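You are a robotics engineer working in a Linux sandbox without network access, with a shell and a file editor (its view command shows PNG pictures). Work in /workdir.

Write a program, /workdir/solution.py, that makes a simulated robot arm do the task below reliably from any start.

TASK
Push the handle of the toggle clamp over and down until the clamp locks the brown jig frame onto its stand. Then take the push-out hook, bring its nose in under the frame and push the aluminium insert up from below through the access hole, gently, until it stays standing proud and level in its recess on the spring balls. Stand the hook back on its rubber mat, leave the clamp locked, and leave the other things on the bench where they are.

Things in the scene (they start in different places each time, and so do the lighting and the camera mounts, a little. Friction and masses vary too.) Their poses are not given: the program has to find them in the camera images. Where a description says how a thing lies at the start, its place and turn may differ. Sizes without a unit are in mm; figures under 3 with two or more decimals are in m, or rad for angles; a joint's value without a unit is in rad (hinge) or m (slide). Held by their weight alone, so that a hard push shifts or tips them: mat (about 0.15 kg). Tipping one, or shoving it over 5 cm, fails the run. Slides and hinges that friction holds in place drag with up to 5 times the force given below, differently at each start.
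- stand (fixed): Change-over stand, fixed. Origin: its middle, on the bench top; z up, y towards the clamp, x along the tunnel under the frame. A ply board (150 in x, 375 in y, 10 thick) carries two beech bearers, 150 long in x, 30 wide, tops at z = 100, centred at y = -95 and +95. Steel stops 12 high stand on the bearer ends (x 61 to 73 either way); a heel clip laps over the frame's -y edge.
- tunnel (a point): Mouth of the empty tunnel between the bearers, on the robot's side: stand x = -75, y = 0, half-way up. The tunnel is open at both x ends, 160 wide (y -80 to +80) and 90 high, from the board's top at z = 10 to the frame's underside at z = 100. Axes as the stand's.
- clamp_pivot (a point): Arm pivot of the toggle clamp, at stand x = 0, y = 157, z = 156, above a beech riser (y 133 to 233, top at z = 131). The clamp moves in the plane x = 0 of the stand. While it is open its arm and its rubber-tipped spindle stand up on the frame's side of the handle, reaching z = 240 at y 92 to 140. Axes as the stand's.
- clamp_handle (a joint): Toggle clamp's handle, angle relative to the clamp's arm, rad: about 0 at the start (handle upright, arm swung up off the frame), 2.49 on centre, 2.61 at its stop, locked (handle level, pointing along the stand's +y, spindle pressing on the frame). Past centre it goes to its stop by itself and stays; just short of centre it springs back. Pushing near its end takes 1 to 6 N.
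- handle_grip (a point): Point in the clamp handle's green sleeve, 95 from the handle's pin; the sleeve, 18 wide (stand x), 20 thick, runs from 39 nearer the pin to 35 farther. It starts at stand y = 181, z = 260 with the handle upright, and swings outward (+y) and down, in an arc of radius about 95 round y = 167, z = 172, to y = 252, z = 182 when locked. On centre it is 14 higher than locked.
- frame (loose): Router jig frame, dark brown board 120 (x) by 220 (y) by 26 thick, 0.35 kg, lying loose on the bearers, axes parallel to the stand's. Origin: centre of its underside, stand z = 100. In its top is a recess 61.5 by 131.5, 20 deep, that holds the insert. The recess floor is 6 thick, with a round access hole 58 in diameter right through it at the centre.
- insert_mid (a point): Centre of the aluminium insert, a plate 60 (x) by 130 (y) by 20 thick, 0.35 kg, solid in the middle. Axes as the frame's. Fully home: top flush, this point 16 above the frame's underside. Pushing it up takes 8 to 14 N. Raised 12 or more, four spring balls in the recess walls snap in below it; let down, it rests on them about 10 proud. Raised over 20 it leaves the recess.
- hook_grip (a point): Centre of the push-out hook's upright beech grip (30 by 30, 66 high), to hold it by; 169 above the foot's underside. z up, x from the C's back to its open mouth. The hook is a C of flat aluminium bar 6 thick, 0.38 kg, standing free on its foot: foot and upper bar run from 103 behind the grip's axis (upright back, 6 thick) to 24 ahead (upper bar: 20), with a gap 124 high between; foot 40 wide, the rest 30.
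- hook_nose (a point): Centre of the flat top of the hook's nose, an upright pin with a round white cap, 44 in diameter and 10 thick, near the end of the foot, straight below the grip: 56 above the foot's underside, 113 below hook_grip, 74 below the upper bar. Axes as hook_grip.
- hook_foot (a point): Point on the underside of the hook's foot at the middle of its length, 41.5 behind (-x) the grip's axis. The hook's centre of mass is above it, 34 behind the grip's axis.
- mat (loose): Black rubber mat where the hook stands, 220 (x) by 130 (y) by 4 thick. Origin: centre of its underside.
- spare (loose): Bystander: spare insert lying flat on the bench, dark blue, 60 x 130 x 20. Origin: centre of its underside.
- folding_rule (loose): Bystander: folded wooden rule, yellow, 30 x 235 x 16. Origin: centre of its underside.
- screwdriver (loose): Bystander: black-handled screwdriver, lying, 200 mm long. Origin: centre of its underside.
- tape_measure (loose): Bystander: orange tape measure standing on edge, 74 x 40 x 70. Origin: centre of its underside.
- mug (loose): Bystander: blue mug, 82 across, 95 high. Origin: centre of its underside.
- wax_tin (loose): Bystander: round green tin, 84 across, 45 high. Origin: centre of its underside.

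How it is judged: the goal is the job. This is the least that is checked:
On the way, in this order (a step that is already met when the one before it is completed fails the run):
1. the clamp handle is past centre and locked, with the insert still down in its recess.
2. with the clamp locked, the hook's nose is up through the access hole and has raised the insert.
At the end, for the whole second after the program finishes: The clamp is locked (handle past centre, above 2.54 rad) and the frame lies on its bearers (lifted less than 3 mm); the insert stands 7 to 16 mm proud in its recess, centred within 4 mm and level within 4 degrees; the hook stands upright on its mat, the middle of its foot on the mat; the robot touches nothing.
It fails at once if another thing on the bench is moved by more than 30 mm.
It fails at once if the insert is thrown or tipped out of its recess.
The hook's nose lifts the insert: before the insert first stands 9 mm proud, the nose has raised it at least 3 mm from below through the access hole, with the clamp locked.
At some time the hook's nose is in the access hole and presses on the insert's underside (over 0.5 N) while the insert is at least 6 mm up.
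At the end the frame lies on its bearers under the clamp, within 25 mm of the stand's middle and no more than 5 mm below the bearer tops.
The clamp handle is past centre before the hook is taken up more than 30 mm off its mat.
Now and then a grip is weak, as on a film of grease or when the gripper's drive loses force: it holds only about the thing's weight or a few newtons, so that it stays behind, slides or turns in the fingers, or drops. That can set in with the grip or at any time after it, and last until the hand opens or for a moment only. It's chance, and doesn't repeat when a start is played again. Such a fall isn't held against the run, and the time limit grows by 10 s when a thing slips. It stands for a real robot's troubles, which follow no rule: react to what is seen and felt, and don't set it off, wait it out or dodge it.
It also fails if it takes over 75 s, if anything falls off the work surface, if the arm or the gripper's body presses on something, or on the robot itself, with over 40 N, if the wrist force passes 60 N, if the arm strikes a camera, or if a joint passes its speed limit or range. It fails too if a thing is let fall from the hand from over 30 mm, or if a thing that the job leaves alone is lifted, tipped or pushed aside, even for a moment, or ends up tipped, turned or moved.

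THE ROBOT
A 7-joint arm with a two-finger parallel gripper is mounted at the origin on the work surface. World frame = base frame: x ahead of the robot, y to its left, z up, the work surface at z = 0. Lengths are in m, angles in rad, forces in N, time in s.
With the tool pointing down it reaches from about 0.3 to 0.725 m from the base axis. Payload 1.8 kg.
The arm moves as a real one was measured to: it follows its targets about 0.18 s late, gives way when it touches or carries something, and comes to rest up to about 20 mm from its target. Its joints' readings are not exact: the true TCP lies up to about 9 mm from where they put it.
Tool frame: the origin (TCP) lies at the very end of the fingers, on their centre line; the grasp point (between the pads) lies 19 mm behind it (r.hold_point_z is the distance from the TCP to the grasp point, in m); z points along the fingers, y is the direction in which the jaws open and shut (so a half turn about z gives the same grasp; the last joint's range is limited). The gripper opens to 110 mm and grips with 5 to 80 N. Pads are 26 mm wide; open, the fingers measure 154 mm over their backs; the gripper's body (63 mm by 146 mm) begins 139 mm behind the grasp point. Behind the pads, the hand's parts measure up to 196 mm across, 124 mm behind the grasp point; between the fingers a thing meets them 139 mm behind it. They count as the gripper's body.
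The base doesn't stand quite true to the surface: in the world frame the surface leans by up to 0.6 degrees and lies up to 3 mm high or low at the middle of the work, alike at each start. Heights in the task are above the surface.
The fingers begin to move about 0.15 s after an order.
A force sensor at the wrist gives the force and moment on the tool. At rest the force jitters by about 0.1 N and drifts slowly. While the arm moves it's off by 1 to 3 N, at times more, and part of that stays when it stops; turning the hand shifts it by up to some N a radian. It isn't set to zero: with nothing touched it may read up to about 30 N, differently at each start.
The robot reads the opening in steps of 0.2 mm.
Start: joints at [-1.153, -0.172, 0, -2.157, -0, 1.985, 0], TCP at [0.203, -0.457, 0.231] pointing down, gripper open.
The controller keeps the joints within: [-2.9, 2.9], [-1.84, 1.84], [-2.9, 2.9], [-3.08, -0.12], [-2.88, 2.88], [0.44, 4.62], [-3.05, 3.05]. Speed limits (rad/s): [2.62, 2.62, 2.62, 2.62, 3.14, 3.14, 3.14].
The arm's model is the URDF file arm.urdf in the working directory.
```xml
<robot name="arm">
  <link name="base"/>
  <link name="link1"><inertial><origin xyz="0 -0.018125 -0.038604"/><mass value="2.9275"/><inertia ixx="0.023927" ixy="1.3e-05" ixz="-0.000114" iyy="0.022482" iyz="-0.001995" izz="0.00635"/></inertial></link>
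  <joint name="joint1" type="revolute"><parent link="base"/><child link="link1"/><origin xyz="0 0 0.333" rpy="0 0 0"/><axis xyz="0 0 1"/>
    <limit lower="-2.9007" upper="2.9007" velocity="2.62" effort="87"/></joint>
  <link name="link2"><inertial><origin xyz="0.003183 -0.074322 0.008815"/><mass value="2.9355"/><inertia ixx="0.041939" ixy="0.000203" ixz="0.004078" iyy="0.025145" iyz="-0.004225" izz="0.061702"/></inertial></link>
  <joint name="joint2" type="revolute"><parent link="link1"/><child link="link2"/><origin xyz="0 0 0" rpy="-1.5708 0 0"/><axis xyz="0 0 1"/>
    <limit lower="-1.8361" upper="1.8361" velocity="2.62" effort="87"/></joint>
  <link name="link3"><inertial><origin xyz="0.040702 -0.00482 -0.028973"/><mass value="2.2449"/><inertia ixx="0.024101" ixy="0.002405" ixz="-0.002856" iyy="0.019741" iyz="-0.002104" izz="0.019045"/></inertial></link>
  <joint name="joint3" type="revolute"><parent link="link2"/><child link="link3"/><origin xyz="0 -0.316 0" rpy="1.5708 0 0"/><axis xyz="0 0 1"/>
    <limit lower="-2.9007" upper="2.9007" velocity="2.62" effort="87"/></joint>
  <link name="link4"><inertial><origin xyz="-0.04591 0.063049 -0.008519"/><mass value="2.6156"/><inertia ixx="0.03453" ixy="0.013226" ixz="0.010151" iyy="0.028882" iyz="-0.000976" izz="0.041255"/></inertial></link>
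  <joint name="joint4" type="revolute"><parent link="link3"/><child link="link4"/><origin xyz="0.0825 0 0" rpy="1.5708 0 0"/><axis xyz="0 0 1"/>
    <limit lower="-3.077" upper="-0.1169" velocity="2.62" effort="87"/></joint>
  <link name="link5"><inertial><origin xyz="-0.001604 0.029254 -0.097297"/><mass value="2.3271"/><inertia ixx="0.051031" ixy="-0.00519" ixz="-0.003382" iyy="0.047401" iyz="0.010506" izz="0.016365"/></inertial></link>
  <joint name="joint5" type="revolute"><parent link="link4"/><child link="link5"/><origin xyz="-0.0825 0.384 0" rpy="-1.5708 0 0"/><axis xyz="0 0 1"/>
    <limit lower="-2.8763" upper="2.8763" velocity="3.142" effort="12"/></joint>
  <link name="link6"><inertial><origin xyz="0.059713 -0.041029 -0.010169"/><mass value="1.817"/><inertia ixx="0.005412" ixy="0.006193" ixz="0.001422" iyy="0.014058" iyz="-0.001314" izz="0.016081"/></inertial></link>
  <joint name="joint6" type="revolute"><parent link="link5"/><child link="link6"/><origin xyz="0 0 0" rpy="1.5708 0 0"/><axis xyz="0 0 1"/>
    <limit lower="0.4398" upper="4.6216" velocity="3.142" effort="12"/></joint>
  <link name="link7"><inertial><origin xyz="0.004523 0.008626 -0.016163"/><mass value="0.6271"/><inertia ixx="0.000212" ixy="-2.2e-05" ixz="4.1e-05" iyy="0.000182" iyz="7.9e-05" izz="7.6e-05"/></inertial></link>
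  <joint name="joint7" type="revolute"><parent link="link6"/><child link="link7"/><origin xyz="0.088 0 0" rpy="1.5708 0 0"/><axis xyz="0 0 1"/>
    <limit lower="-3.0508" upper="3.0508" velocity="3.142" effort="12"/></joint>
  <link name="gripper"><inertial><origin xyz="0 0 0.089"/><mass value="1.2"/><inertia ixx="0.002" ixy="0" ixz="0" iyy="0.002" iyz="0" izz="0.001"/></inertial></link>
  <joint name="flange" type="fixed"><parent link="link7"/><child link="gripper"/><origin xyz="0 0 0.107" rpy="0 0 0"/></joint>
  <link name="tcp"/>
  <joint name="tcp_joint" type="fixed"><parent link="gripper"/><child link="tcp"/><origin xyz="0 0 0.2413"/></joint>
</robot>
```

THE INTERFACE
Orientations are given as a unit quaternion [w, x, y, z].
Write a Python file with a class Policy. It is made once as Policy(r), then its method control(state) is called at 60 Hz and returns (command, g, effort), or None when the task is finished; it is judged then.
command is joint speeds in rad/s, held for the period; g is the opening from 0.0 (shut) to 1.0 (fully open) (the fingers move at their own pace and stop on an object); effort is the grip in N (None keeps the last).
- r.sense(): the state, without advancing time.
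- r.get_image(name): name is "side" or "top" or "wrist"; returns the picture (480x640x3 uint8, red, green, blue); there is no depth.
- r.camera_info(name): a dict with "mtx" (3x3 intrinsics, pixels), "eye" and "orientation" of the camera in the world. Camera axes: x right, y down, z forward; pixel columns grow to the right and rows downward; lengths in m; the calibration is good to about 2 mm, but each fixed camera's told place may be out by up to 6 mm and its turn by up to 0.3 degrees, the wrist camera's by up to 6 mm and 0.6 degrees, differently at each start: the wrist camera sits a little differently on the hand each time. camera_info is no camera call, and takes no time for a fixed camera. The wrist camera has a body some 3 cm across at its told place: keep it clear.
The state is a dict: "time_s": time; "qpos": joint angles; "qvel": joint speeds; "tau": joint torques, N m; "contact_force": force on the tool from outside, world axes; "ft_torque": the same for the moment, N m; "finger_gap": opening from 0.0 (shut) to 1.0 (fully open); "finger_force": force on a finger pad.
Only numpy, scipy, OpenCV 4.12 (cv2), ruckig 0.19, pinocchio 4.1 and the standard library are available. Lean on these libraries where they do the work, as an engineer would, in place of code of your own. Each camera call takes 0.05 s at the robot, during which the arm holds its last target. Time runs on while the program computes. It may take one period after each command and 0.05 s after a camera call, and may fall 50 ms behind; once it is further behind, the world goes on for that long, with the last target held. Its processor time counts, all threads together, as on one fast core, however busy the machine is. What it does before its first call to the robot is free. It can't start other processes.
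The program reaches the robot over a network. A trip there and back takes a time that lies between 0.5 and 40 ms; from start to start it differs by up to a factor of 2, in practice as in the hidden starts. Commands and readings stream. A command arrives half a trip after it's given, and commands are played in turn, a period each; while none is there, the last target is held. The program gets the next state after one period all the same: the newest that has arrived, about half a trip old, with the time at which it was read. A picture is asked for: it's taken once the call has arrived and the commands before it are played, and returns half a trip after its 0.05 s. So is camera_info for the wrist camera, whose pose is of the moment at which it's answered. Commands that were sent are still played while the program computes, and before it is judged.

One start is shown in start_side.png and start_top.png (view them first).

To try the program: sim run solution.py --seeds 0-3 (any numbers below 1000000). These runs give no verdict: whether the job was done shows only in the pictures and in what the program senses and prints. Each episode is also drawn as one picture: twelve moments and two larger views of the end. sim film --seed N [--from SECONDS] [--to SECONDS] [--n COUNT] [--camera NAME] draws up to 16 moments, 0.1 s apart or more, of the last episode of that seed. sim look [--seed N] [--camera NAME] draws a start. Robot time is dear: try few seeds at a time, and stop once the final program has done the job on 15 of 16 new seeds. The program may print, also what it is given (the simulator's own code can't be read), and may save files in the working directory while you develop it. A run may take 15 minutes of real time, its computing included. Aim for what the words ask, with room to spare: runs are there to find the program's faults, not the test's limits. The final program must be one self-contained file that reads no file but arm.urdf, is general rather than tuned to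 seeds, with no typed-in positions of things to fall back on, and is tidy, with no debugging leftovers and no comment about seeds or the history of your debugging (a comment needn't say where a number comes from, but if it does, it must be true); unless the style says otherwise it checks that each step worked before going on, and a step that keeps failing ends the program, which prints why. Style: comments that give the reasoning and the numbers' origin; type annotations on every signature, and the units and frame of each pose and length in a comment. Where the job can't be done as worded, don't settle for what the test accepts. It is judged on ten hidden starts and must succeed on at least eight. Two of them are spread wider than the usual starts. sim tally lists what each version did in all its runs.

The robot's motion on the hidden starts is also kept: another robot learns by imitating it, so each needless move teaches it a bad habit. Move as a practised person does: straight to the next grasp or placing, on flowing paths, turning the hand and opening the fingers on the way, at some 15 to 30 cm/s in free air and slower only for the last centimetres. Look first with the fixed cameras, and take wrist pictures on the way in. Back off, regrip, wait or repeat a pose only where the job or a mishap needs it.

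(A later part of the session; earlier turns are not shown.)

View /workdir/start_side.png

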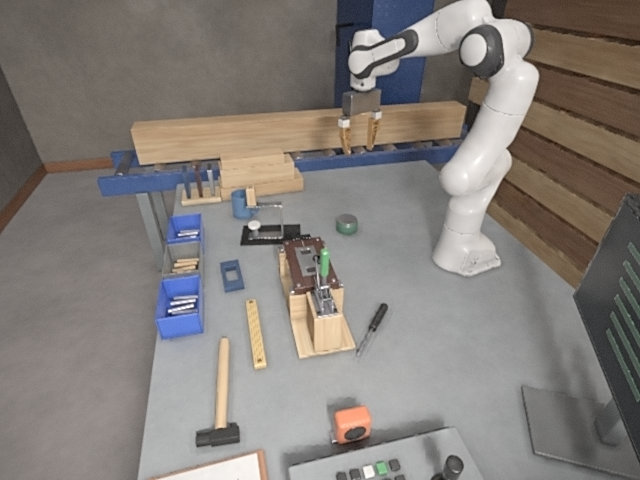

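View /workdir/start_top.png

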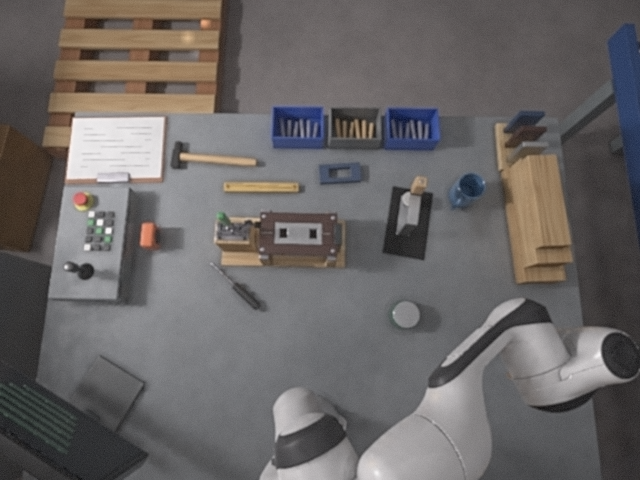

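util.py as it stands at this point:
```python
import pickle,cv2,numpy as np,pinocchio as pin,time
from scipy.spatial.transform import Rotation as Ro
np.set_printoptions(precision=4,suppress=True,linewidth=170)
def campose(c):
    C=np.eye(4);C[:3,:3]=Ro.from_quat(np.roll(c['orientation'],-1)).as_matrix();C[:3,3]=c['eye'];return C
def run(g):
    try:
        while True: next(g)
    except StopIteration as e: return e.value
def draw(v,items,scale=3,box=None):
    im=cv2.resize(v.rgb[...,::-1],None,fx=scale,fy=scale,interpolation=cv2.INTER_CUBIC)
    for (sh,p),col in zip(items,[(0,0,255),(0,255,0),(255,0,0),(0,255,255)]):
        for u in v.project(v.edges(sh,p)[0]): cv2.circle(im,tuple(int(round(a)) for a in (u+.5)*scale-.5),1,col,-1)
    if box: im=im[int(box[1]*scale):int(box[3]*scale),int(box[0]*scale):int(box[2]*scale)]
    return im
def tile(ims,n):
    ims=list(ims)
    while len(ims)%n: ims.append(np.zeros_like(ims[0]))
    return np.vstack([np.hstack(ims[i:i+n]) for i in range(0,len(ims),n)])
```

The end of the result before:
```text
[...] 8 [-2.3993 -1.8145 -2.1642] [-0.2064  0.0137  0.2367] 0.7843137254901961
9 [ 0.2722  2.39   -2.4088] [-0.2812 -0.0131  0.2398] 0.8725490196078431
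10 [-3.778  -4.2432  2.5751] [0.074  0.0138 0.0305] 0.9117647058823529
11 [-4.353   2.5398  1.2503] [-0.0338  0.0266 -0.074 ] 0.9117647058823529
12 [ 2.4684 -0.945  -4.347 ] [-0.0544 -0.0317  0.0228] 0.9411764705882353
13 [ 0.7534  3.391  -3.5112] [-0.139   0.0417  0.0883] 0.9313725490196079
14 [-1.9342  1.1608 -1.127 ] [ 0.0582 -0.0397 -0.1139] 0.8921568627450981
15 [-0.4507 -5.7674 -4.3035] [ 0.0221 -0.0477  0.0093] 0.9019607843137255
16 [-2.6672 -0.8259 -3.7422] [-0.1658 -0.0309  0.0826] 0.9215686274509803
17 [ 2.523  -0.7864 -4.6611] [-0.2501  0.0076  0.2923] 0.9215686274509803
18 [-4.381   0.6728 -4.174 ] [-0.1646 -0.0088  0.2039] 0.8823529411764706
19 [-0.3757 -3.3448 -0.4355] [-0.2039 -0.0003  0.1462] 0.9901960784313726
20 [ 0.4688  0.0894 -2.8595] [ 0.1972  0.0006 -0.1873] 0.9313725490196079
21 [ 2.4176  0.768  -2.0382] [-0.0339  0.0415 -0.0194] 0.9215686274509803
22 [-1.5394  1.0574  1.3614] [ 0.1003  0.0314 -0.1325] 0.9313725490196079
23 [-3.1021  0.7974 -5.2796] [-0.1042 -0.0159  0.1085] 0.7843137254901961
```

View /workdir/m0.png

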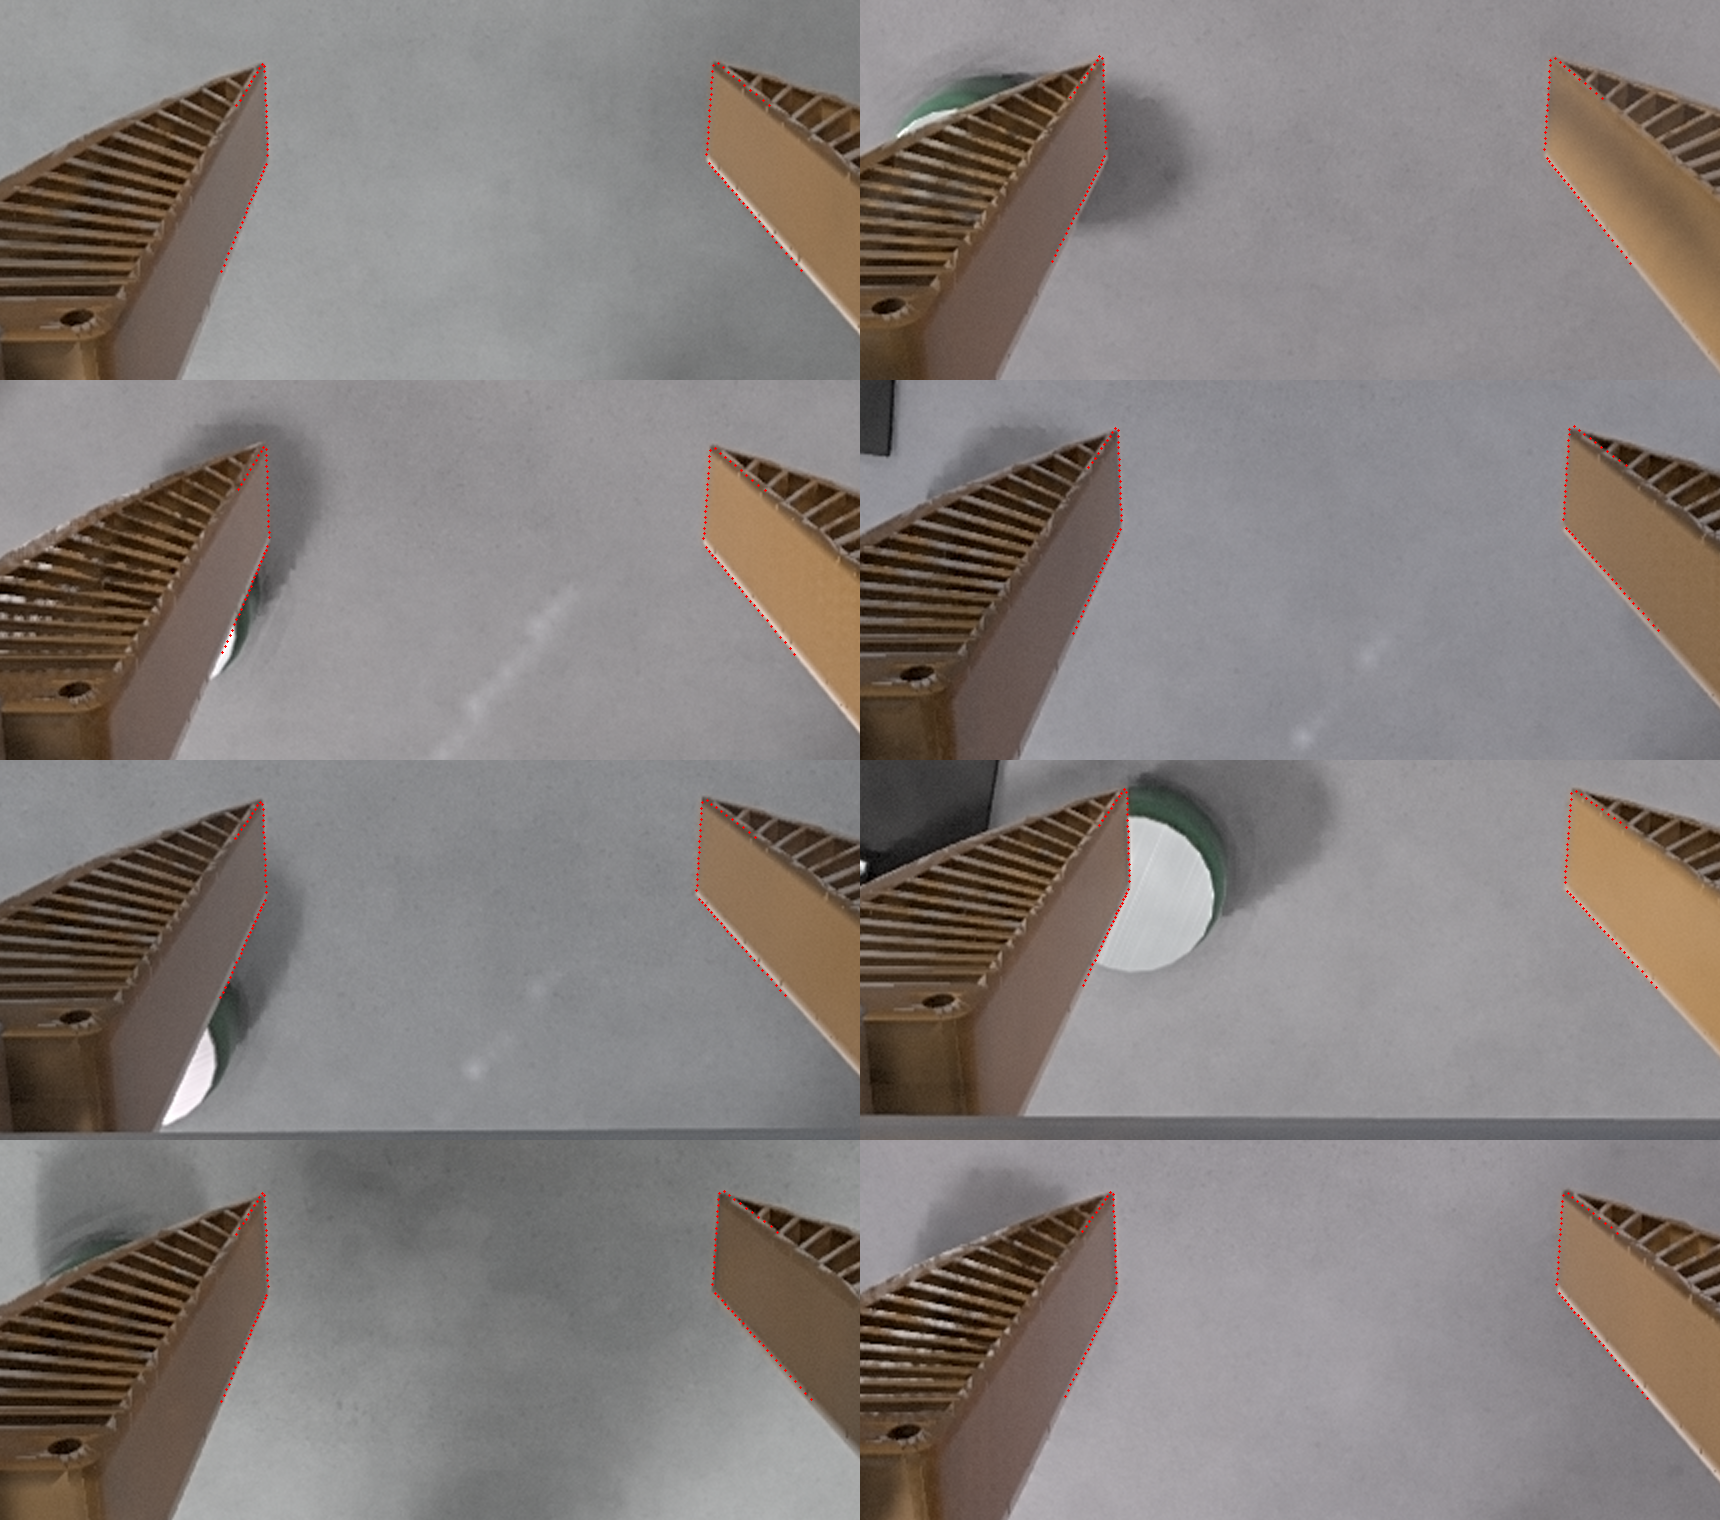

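```bash
cd /workdir; cat > id_tail.py <<'E'

import pickle
from scipy.spatial.transform import Rotation as Ro
def campose(c):
    C=np.eye(4);C[:3,:3]=Ro.from_quat(np.roll(c['orientation'],-1)).as_matrix();C[:3,3]=c['eye'];return C
def run(g):
    try:
        while True: next(g)
    except StopIteration as e: return e.value
FLIP=np.diag([1.,-1,-1,1])
class Policy:
    def __init__(s,r):
        s.r=r;s.m=pin.buildModelFromUrdf('arm.urdf');s.d=s.m.createData();s.f=s.m.getFrameId('tcp')
        s.log=[];s.pics=[];s.g=1.
        top,side=[s.pic(n) for n in('top','side')];s.pic('wrist')
        g=densest(top,BROWN,.126,.16)*[1,1,0]
        s.S=run(search([top],FRAME,upright(g),.048,.004,np.arange(-60,61,4)*DEG))
        g=densest(top,DARK,.004,.16)*[1,1,0]
        m=run(search([top],MAT,upright(g),.06,.004,np.arange(-90,90,4)*DEG))
        s.H=run(search([top,side],HOOK,m@upright((0,0,.004)),.1,.005,np.arange(-180,180,6)*DEG))
        s.q=r.sense()['qpos'].copy();s.q0=s.q.copy();T=s.fk(s.q);s.p=np.r_[T[:3,3],yaw_of(T)];s.gen=s.job()
    def pic(s,n):
        t0=s.r.sense()['time_s'];im=s.r.get_image(n);st=s.r.sense();c=s.r.camera_info(n) if len(s.pics)<3 or n!='wrist' else s.pics[2][2]
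        s.pics.append((n,im,c,t0,st,len(s.log)));return View(im,c['mtx'],campose(c))
    def fk(s,q):
        pin.framesForwardKinematics(s.m,s.d,q);return s.d.oMf[s.f].homogeneous
    def go(s,p,T,pics=()):
        p0=s.p.copy();n=int(T*60)
        for i in range(1,n+1):
            u=i/n;s.p=p0+(np.array(p)-p0)*u**3*(10-15*u+6*u*u)
            if i in [int(a*n) for a in pics]: s.pic('wrist')
            yield
    def job(s):
        y=yaw_of(s.S)
        yield from s.go([*apply(s.S,[0,-.1,.33]),y],2.,[.9])
        yield from s.go([*apply(s.S,[0,.12,.33]),y],1.3,[.3,.5,.7])
        yield from s.go(s.p,1.,[.9])
        for d in np.eye(4)[:3]:
            yield from s.go(s.p+.01*d,.5); yield from s.go(s.p,.4)
        yield from s.go(s.p+[0,0,.03,0],1.5)
        yield from s.go([*apply(s.S,[0,0,.18]),y-np.pi/2]+np.array([0,0,.17,0]),1.5)
        yield from s.go([*apply(s.S,[0,-.02,.19]),y-np.pi/2],1.2)
        yield from s.go(s.p,.6,[.9])
        yield from s.go(s.p+[0,0,.1,0],.8)
        h=wrap(yaw_of(s.H),np.pi)-np.pi/2
        yield from s.go([*apply(s.H,[0,0,.29]),h],1.8,[.7,.85])
        yield from s.go([*apply(s.H,[0,0,.22]),h],.8,[.3])
        yield from s.go(s.p,.8,[.9])
        s.pic('top');s.pic('side')
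    def control(s,st):
        try: next(s.gen)
        except StopIteration:
            pickle.dump(dict(log=s.log,pics=s.pics,S=s.S,H=s.H,q0=s.q0),open('d/run.pkl','wb'));return None
        G=upright(s.p[:3],s.p[3])@FLIP;q=s.q.copy()
        for _ in range(2):
            T=s.fk(q);e=np.r_[G[:3,3]-T[:3,3],pin.log3(G[:3,:3]@T[:3,:3].T)]
            J=pin.computeFrameJacobian(s.m,s.d,q,s.f,pin.LOCAL_WORLD_ALIGNED);J[:,2]=0
            q+=np.linalg.lstsq(J,e,rcond=None)[0]
        v=(q-s.q)*60;s.q=q;s.log.append((st,q.copy(),s.p.copy()))
        return v,s.g,None
E
cat vis.py id_tail.py > idrun.py; for s in 1 5; do sim run idrun.py --seeds $s; mv d/run.pkl d/id$s.pkl; done; python3 -c "import matplotlib"
```

```text
seed 1: ran (18.71 s, 0.42 s of it while the program computed)
  peaks (forces smoothed over 0.04 s; joint_speed as a share of its limit): {'wrist_N': 2.95, 'joint_speed': 0.51}
seed 1 drawn, picture: /workdir/pics/film_27_1.png
1 run
seed 5: ran (18.62 s, 0.38 s of it while the program computed)
  peaks (forces smoothed over 0.04 s; joint_speed as a share of its limit): {'wrist_N': 2.37, 'joint_speed': 0.52}
seed 5 drawn, picture: /workdir/pics/film_28_5.png
1 run
Traceback (most recent call last):
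  File "<string>", line 1, in <module>
    import matplotlib
ModuleNotFoundError: No module named 'matplotlib'
```

```bash
cd /workdir; cat >> util.py <<'E'
M=pin.buildModelFromUrdf('arm.urdf');DD=M.createData();FID=M.getFrameId('tcp')
def fk(q):
    pin.framesForwardKinematics(M,DD,np.array(q));return DD.oMf[FID].homogeneous
def plot(t,panels,fn,W=1600,H=200,marks=()):
    out=[];cols=[(0,0,220),(0,150,0),(220,0,0),(0,150,200),(200,0,200),(150,150,0),(0,0,0)]
    X=lambda a:(50+(np.asarray(a)-t[0])/(t[-1]-t[0])*(W-60))
    for name,y in panels:
        y=np.asarray(y,float).reshape(len(t),-1);im=np.full((H,W,3),255,np.uint8);lo,hi=np.nanmin(y),np.nanmax(y)+1e-9
        Y=lambda a:H-12-(a-lo)/(hi-lo)*(H-24)
        st=10**np.floor(np.log10((hi-lo)/3));st*= 5 if (hi-lo)/st>20 else 2 if (hi-lo)/st>8 else 1
        for a in np.arange(np.ceil(lo/st)*st,hi,st):
            cv2.line(im,(50,int(Y(a))),(W,int(Y(a))),(220,220,220));cv2.putText(im,'%.4g'%round(a,6),(0,int(Y(a))+4),0,.4,(0,0,0))
        for a in np.arange(np.ceil(t[0]),t[-1],1):
            cv2.line(im,(int(X(a)),0),(int(X(a)),H),(220,220,220));cv2.putText(im,'%g'%a,(int(X(a)),H-2),0,.4,(0,0,0))
        for k in range(y.shape[1]): cv2.polylines(im,[np.c_[X(t),Y(y[:,k])].astype(np.int32)],False,cols[k%7],1,cv2.LINE_AA)
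        cv2.putText(im,name,(60,14),0,.5,(0,0,0));im[-1]=0;out.append(im)
    cv2.imwrite(fn,np.vstack(out))
E
cat > a4.py <<'E'
from util import *
D=pickle.load(open('d/id1.pkl','rb'));L=D['log']
t=np.array([l[0]['time_s'] for l in L]);q=np.array([l[0]['qpos'] for l in L]);qt=np.array([l[1] for l in L]);p=np.array([l[2] for l in L])
x=np.array([fk(a)[:3,3] for a in q]);F=np.array([l[0]['contact_force'] for l in L]);Tq=np.array([l[0]['ft_torque'] for l in L])
qd=np.array([np.interp(t-.18,t,qt[:,k]) for k in range(7)]).T;pd=np.array([np.interp(t-.18,t,p[:,k]) for k in range(3)]).T
plot(t,[('ref v',np.gradient(p[:,:3],axis=0)*60),('x-ref(delayed) mm',(x-pd)*1e3),('q-qt delayed mrad',np.clip((q-qd)*1e3,-40,40)),('qvel',[l[0]['qvel'] for l in L]),('F',F-F[0]),('T',Tq-Tq[0])],'m0.png',H=230)
for a in D['pics']: print(a[0],a[3],a[4]['time_s'],a[5])
ims=[a[1][...,::-1] for a in D['pics'][3:] if a[0]=='wrist']
cv2.imwrite('m1.png',tile([ims[i] for i in(0,2,4,5,6,7,8,9)],3))
E
python3 a4.py
```

View /workdir/m0.png

View /workdir/m1.png

```text
top 0.0 0.0583 0
side 0.0583 0.1167 0
wrist 0.1167 0.1833 0
wrist 2.4 2.4667 107
wrist 3.05 3.1083 142
wrist 3.375 3.4417 158
wrist 3.6917 3.7583 173
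wrist 5.0583 5.125 251
wrist 12.6583 12.7167 703
wrist 14.8333 14.9 830
wrist 15.1667 15.2333 846
wrist 15.75 15.8167 877
wrist 17.1 17.1667 954
top 17.2667 17.3333 960
side 17.3333 17.4 960
```

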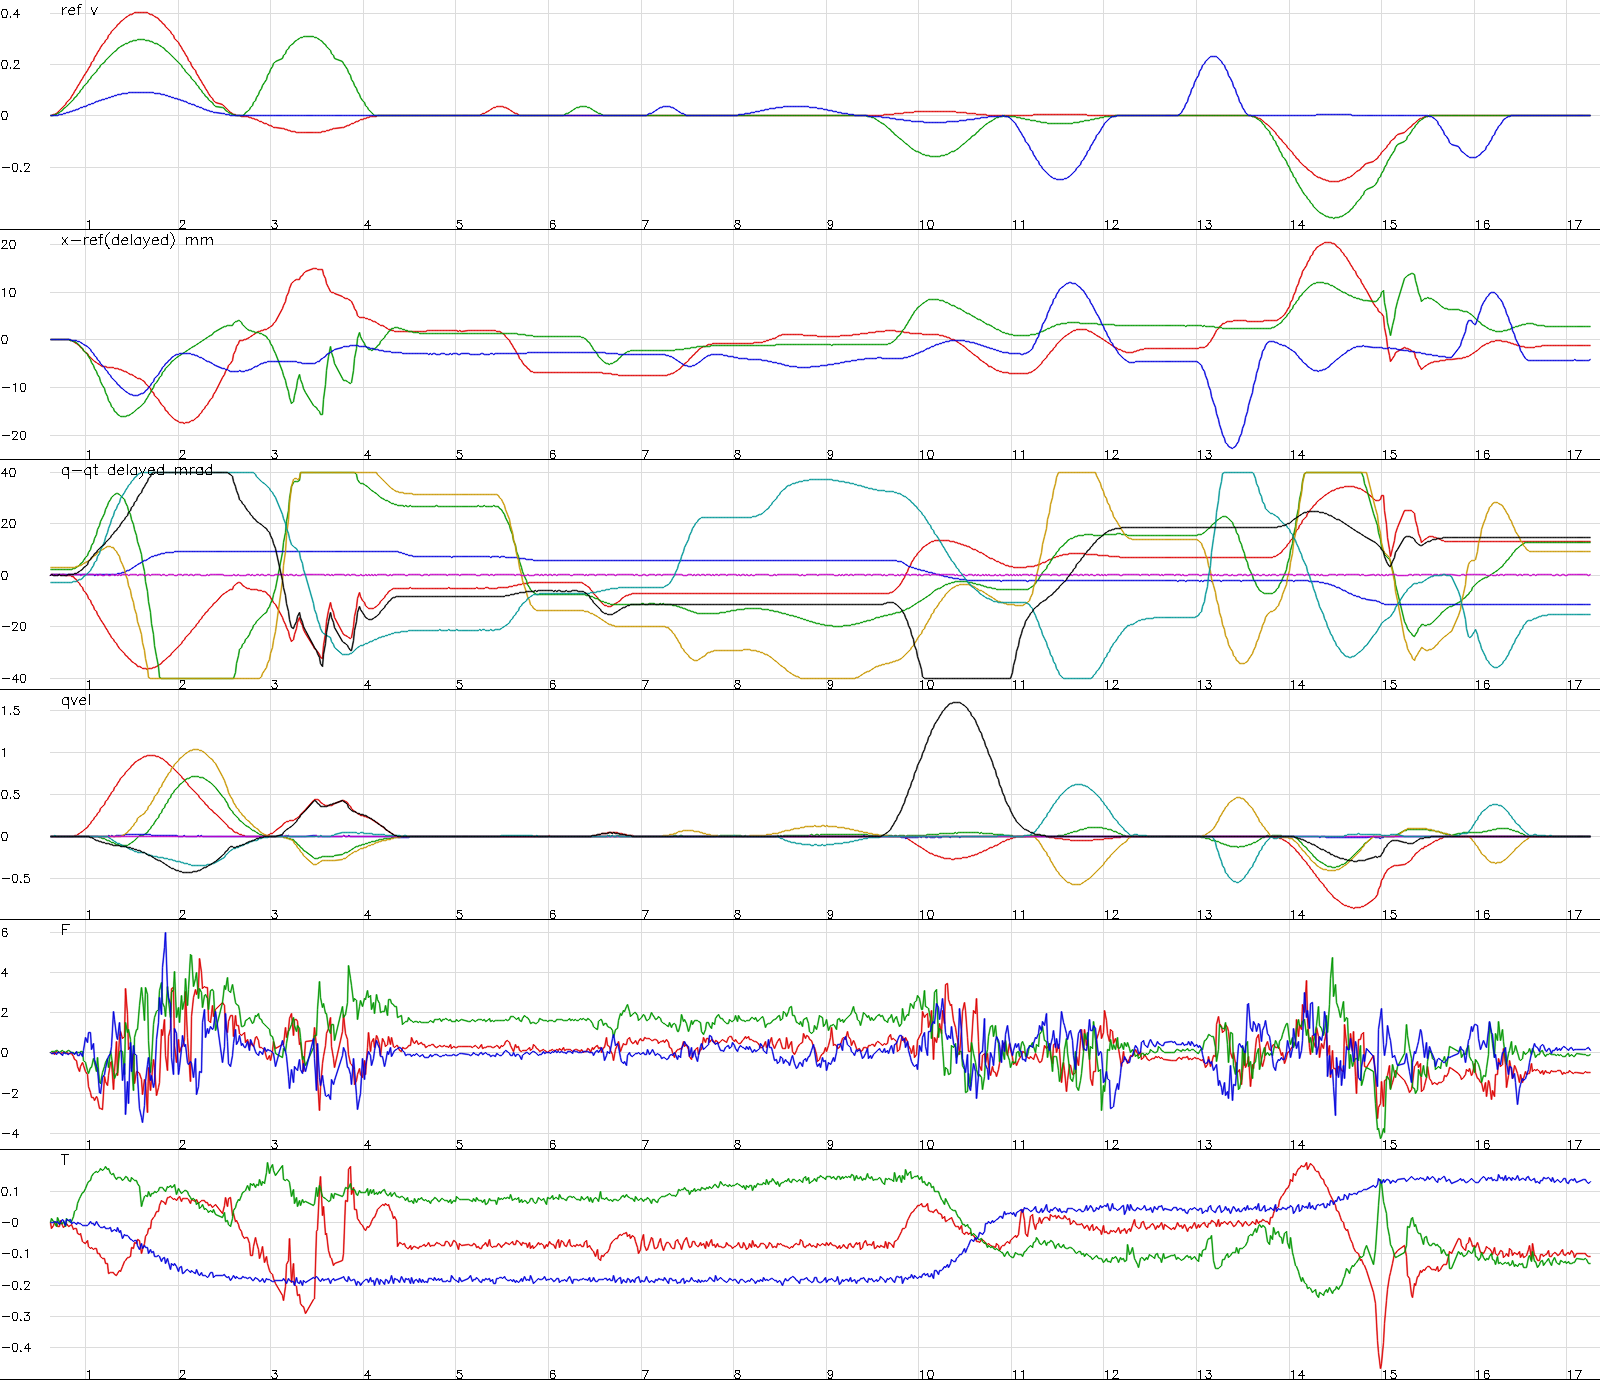

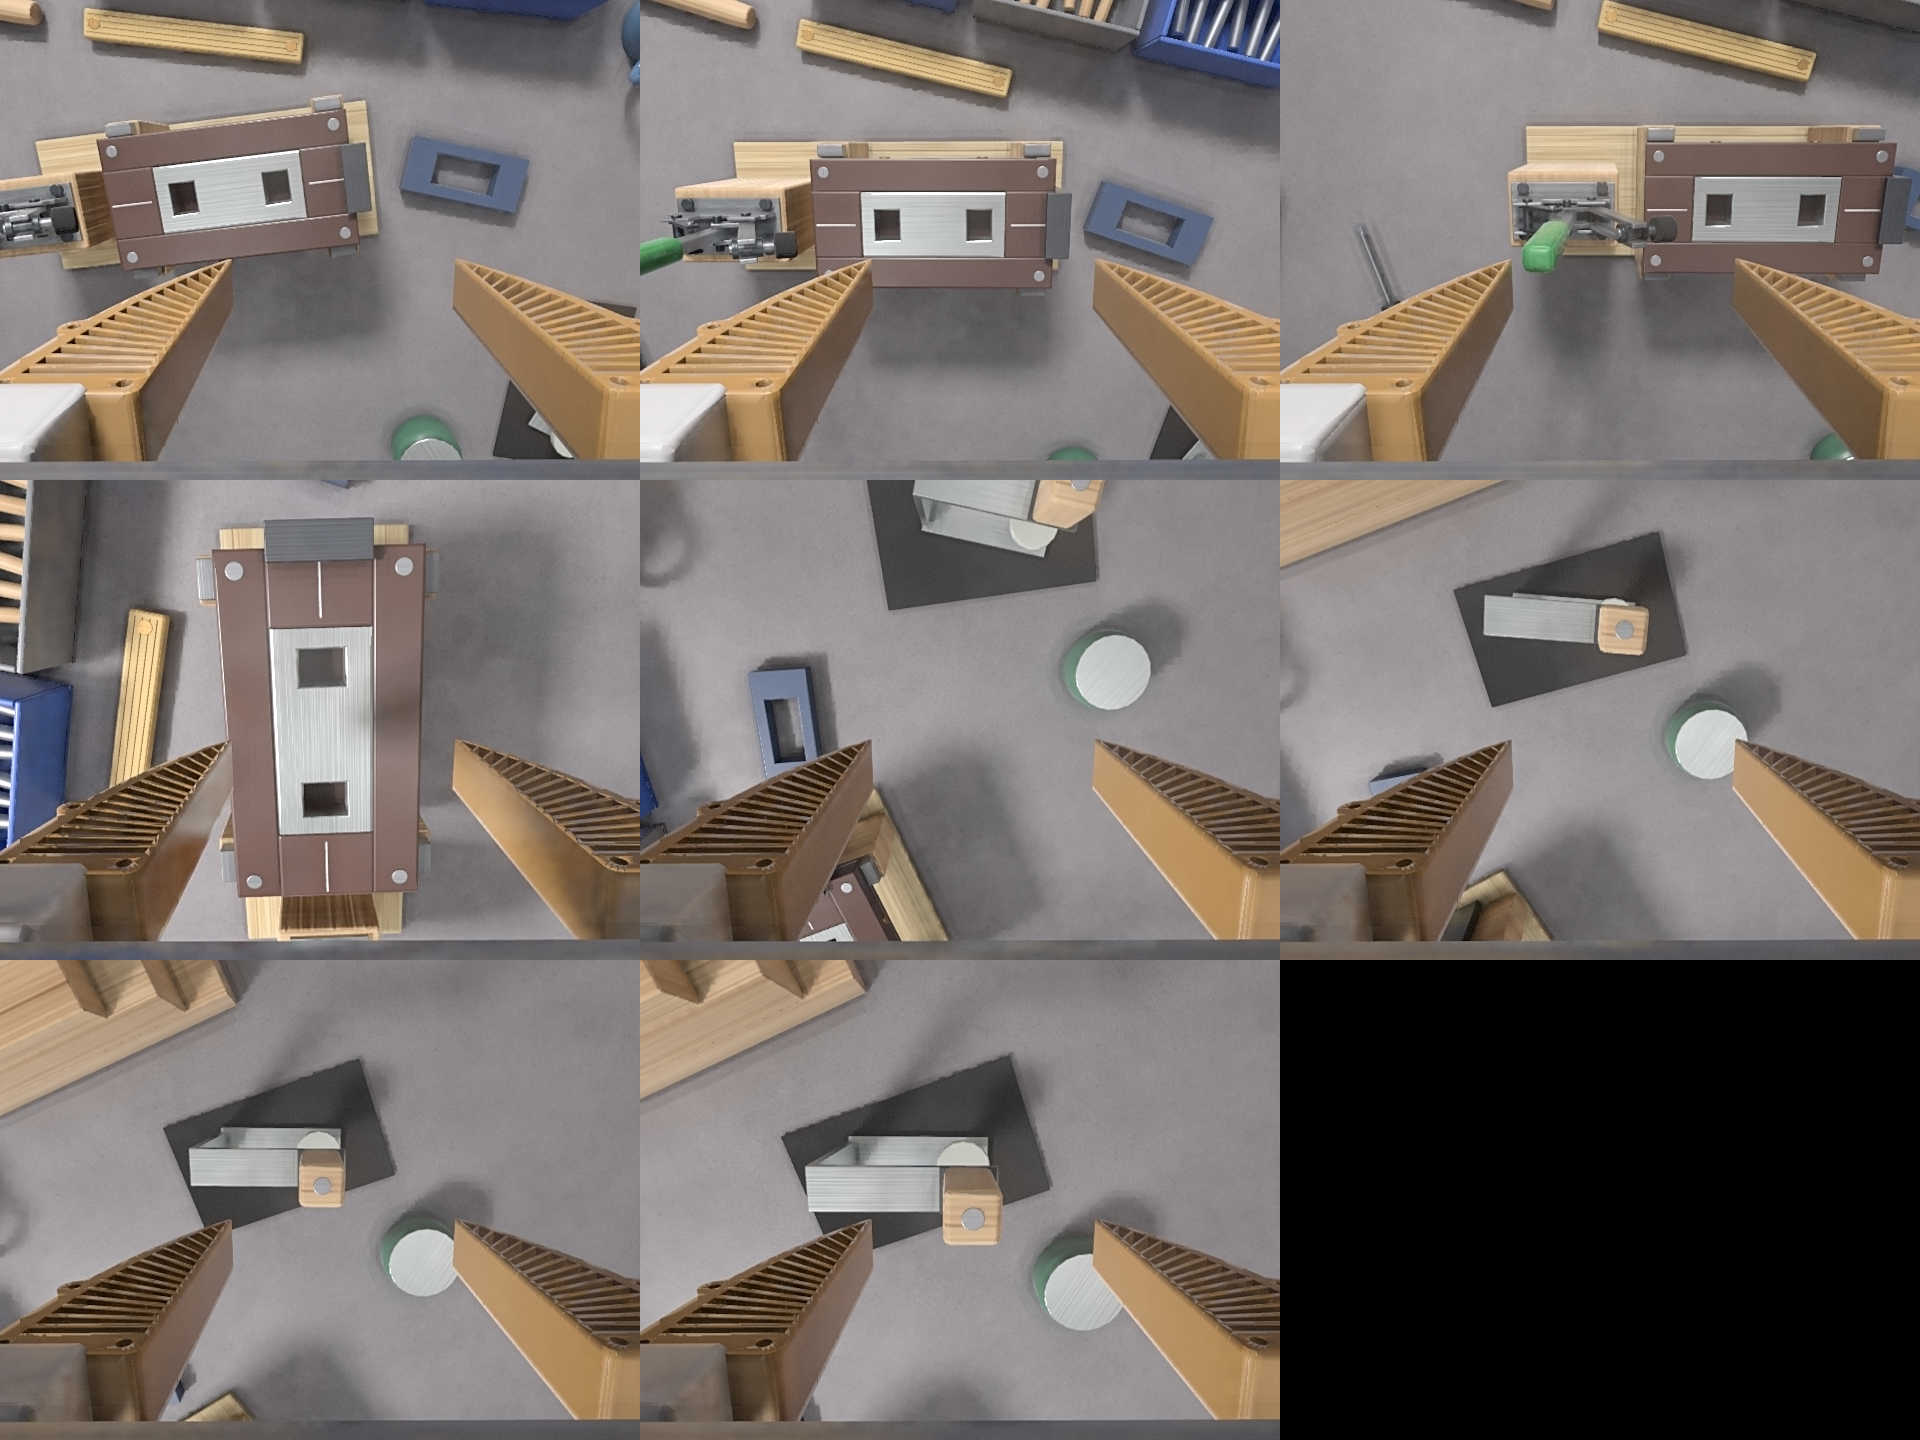

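```bash
cd /workdir; cat > a5.py <<'E'
from util import *
from scipy.optimize import least_squares
for sd in (1,5):
  D=pickle.load(open(f'd/id{sd}.pkl','rb'));L=D['log']
  t=np.array([l[0]['time_s'] for l in L]);q=np.array([l[0]['qpos'] for l in L]);qt=np.array([l[1] for l in L]);v=np.array([l[0]['qvel'] for l in L]);tau=np.array([l[0]['tau'] for l in L])
  g=np.array([pin.computeGeneralizedGravity(M,DD,a).copy() for a in q])
  J=np.array([pin.computeFrameJacobian(M,DD,a,FID,pin.LOCAL_WORLD_ALIGNED) for a in q])
  u=tau-g
  for off in (0,.2413):
   Jf=J.copy()
   for i in range(len(q)):
     r=-fk(q[i])[:3,2]*off; Jf[i,:3]=J[i,:3]-pin.skew(r)@J[i,3:]
   for dl in (0,.017,.033,.05,.067,.1,.13):
    qd=np.array([np.interp(t-dl,t,qt[:,k]) for k in range(7)]).T;e=qd-q
    cols=[]
    for x in (e,-v):
      for k in range(7): c=np.zeros_like(x);c[:,k]=x[:,k];cols.append(c)
      for s in (slice(0,3),slice(3,6)): cols.append(np.einsum('nij,nik,nk->nj',Jf[:,s],Jf[:,s],x))
    for k in range(7): c=np.zeros_like(x);c[:,k]=1;cols.append(c)
    A=np.stack([c.ravel() for c in cols],1);w=np.linalg.lstsq(A,u.ravel(),rcond=None)[0]
    print(sd,off,dl,round((A@w-u.ravel()).std(),3),w[:18].round(1))
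plot(t,[('u%d, v*3, e*50'%k,np.c_[u[:,k],v[:,k]*3,(qt-q)[:,k]*10]) for k in range(7)],'m0.png')
E
python3 a5.py
```

View /workdir/m0.png

```text
1 0 0 0.402 [ 22.4  34.5  70.1   8.6 384.8  18.6   5.4 135.1   3.3   5.8   6.6  13.4   2.5 -35.9   2.6   1.2  22.9   0.6]
1 0 0.017 0.376 [ 26.2  37.9  69.5  10.3 410.5  20.1   7.1 152.6   3.7   6.1   7.2  10.9   2.9 -36.8   2.8   1.5  24.1   0.6]
1 0 0.033 0.347 [ 30.6  41.2  68.8  11.9 473.2  21.3   8.9 172.7   4.1   6.5   7.7   8.1   3.3 -36.5   2.8   1.8  25.4   0.7]
1 0 0.05 0.313 [ 36.2  44.7  67.9  13.5 521.5  22.3  10.9 198.6   4.6   6.8   8.1   4.5   3.6 -33.5   2.8   2.   26.9   0.7]
1 0 0.067 0.281 [ 42.3  48.   67.   14.9 643.1  23.   12.6 229.5   5.3   7.1   8.4   0.4   3.8 -27.9   2.6   2.1  28.3   0.8]
1 0 0.1 0.278 [ 51.3  54.   66.6  16.  988.1  23.7  14.5 298.4   6.2   6.6   8.6  -9.3   3.8  -7.6   2.    2.   29.5   0.8]
1 0 0.13 0.374 [  46.4   59.6   70.7   14.3 1551.5   25.2   15.8  347.8    4.     4.4    8.3  -21.3    3.2    6.4    1.5    1.7   25.8    0.3]
1 0.2413 0 0.376 [  14.6   24.9   74.    12.3 -298.9   18.9    4.7  156.4    4.4    4.6    5.1   36.9    3.5   -8.5    2.7    1.    25.3    0.9]
1 0.2413 0.017 0.345 [  17.1   27.    72.5   14.5 -287.    20.5    5.9  177.5    5.5    4.8    5.6   34.8    4.    -9.     2.9    1.2   26.9    1.1]
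1 0.2413 0.033 0.306 [  20.2   28.7   70.8   16.8 -260.    21.8    7.2  202.4    6.7    5.     6.    32.2    4.5   -9.1    2.9    1.3   28.6    1.3]
1 0.2413 0.05 0.256 [  24.2   29.9   68.4   19.3 -232.4   22.8    8.4  235.7    8.5    5.3    6.3   28.4    4.9   -8.5    2.9    1.5   30.9    1.5]
1 0.2413 0.067 0.195 [  28.8   30.3   65.3   21.7 -169.5   23.4    9.1  277.6   11.     5.5    6.4   23.4    5.2   -7.1    2.7    1.5   33.4    1.8]
1 0.2413 0.1 0.106 [ 36.4  28.5  59.2  25.3  13.9  23.1   7.7 384.4  17.1   5.1   6.3   9.7   5.4  -0.9   2.    1.   37.7   2.3]
1 0.2413 0.13 0.232 [ 33.9  26.8  57.8  25.8 298.   23.2   4.9 486.9  20.2   3.3   6.2 -11.3   4.8   4.3   1.4   0.5  36.7   2.1]
5 0 0 0.343 [  25.8   32.8   58.6   11.5 -228.    19.4    6.2  130.7    3.2    5.9    5.2   -3.9    2.5  -16.5    2.9    1.2   21.7    0.7]
5 0 0.017 0.318 [  29.7   35.8   58.8   13.1 -202.7   21.     7.9  150.2    3.6    6.2    5.8   -4.4    2.9  -17.6    3.     1.4   23.1    0.7]
5 0 0.033 0.291 [  33.8   38.8   59.2   14.5 -146.1   22.4    9.8  172.9    4.     6.5    6.2   -5.2    3.3  -17.     3.1    1.7   24.7    0.7]
5 0 0.05 0.262 [  38.6   42.1   59.7   16.  -143.    23.7   11.9  202.4    4.5    6.7    6.7   -6.5    3.6  -16.     3.2    1.9   26.5    0.8]
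5 0 0.067 0.239 [  42.9   45.4   60.7   17.3 -145.    24.9   13.9  237.2    4.9    6.7    7.    -8.1    3.9  -12.1    3.1    2.1   28.1    0.8]
5 0 0.1 0.268 [  45.5   51.7   64.3   19.  -205.1   26.7   16.   308.8    5.2    5.5    7.3  -12.6    4.1   -1.3    2.7    1.9   28.6    0.6]
5 0 0.13 0.37 [  38.    57.    69.7   18.7 -263.7   28.3   16.6  346.6    3.7    3.5    7.1  -17.8    3.8    4.6    2.1    1.5   22.8    0.3]
5 0.2413 0 0.319 [ 19.4  24.1  61.3  14.1 -48.3  19.5   5.3 154.1   4.6   4.8   4.   13.    3.3  -3.    2.7   1.   24.8   1. ]
5 0.2413 0.017 0.287 [ 22.2  25.8  60.8  16.  -42.   20.9   6.6 178.4   5.7   5.    4.6  13.    3.8  -3.7   2.8   1.2  26.6   1.2]
5 0.2413 0.033 0.25 [ 25.3  27.1  60.3  18.  -25.7  22.1   7.9 207.5   7.1   5.2   5.   12.6   4.2  -3.9   2.8   1.3  28.8   1.4]
5 0.2413 0.05 0.201 [ 28.9  28.1  59.5  20.1 -28.4  23.1   9.1 246.8   9.1   5.4   5.4  11.5   4.6  -4.    2.8   1.4  31.4   1.6]
5 0.2413 0.067 0.145 [ 32.3  28.4  58.6  22.3 -35.5  23.7   9.8 296.3  11.6   5.3   5.6   9.6   5.   -3.3   2.6   1.4  34.2   1.8]
5 0.2413 0.1 0.116 [ 34.6  27.4  58.1  26.  -81.3  23.8   8.1 416.5  17.3   4.4   6.    2.6   5.4  -0.4   1.9   1.   37.9   2.2]
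5 0.2413 0.13 0.255 [  28.6   27.3   61.1   27.2 -137.8   24.     4.6  514.5   20.4    2.6    6.3   -8.1    5.1    1.9    1.3    0.4   33.8    1.9]
```

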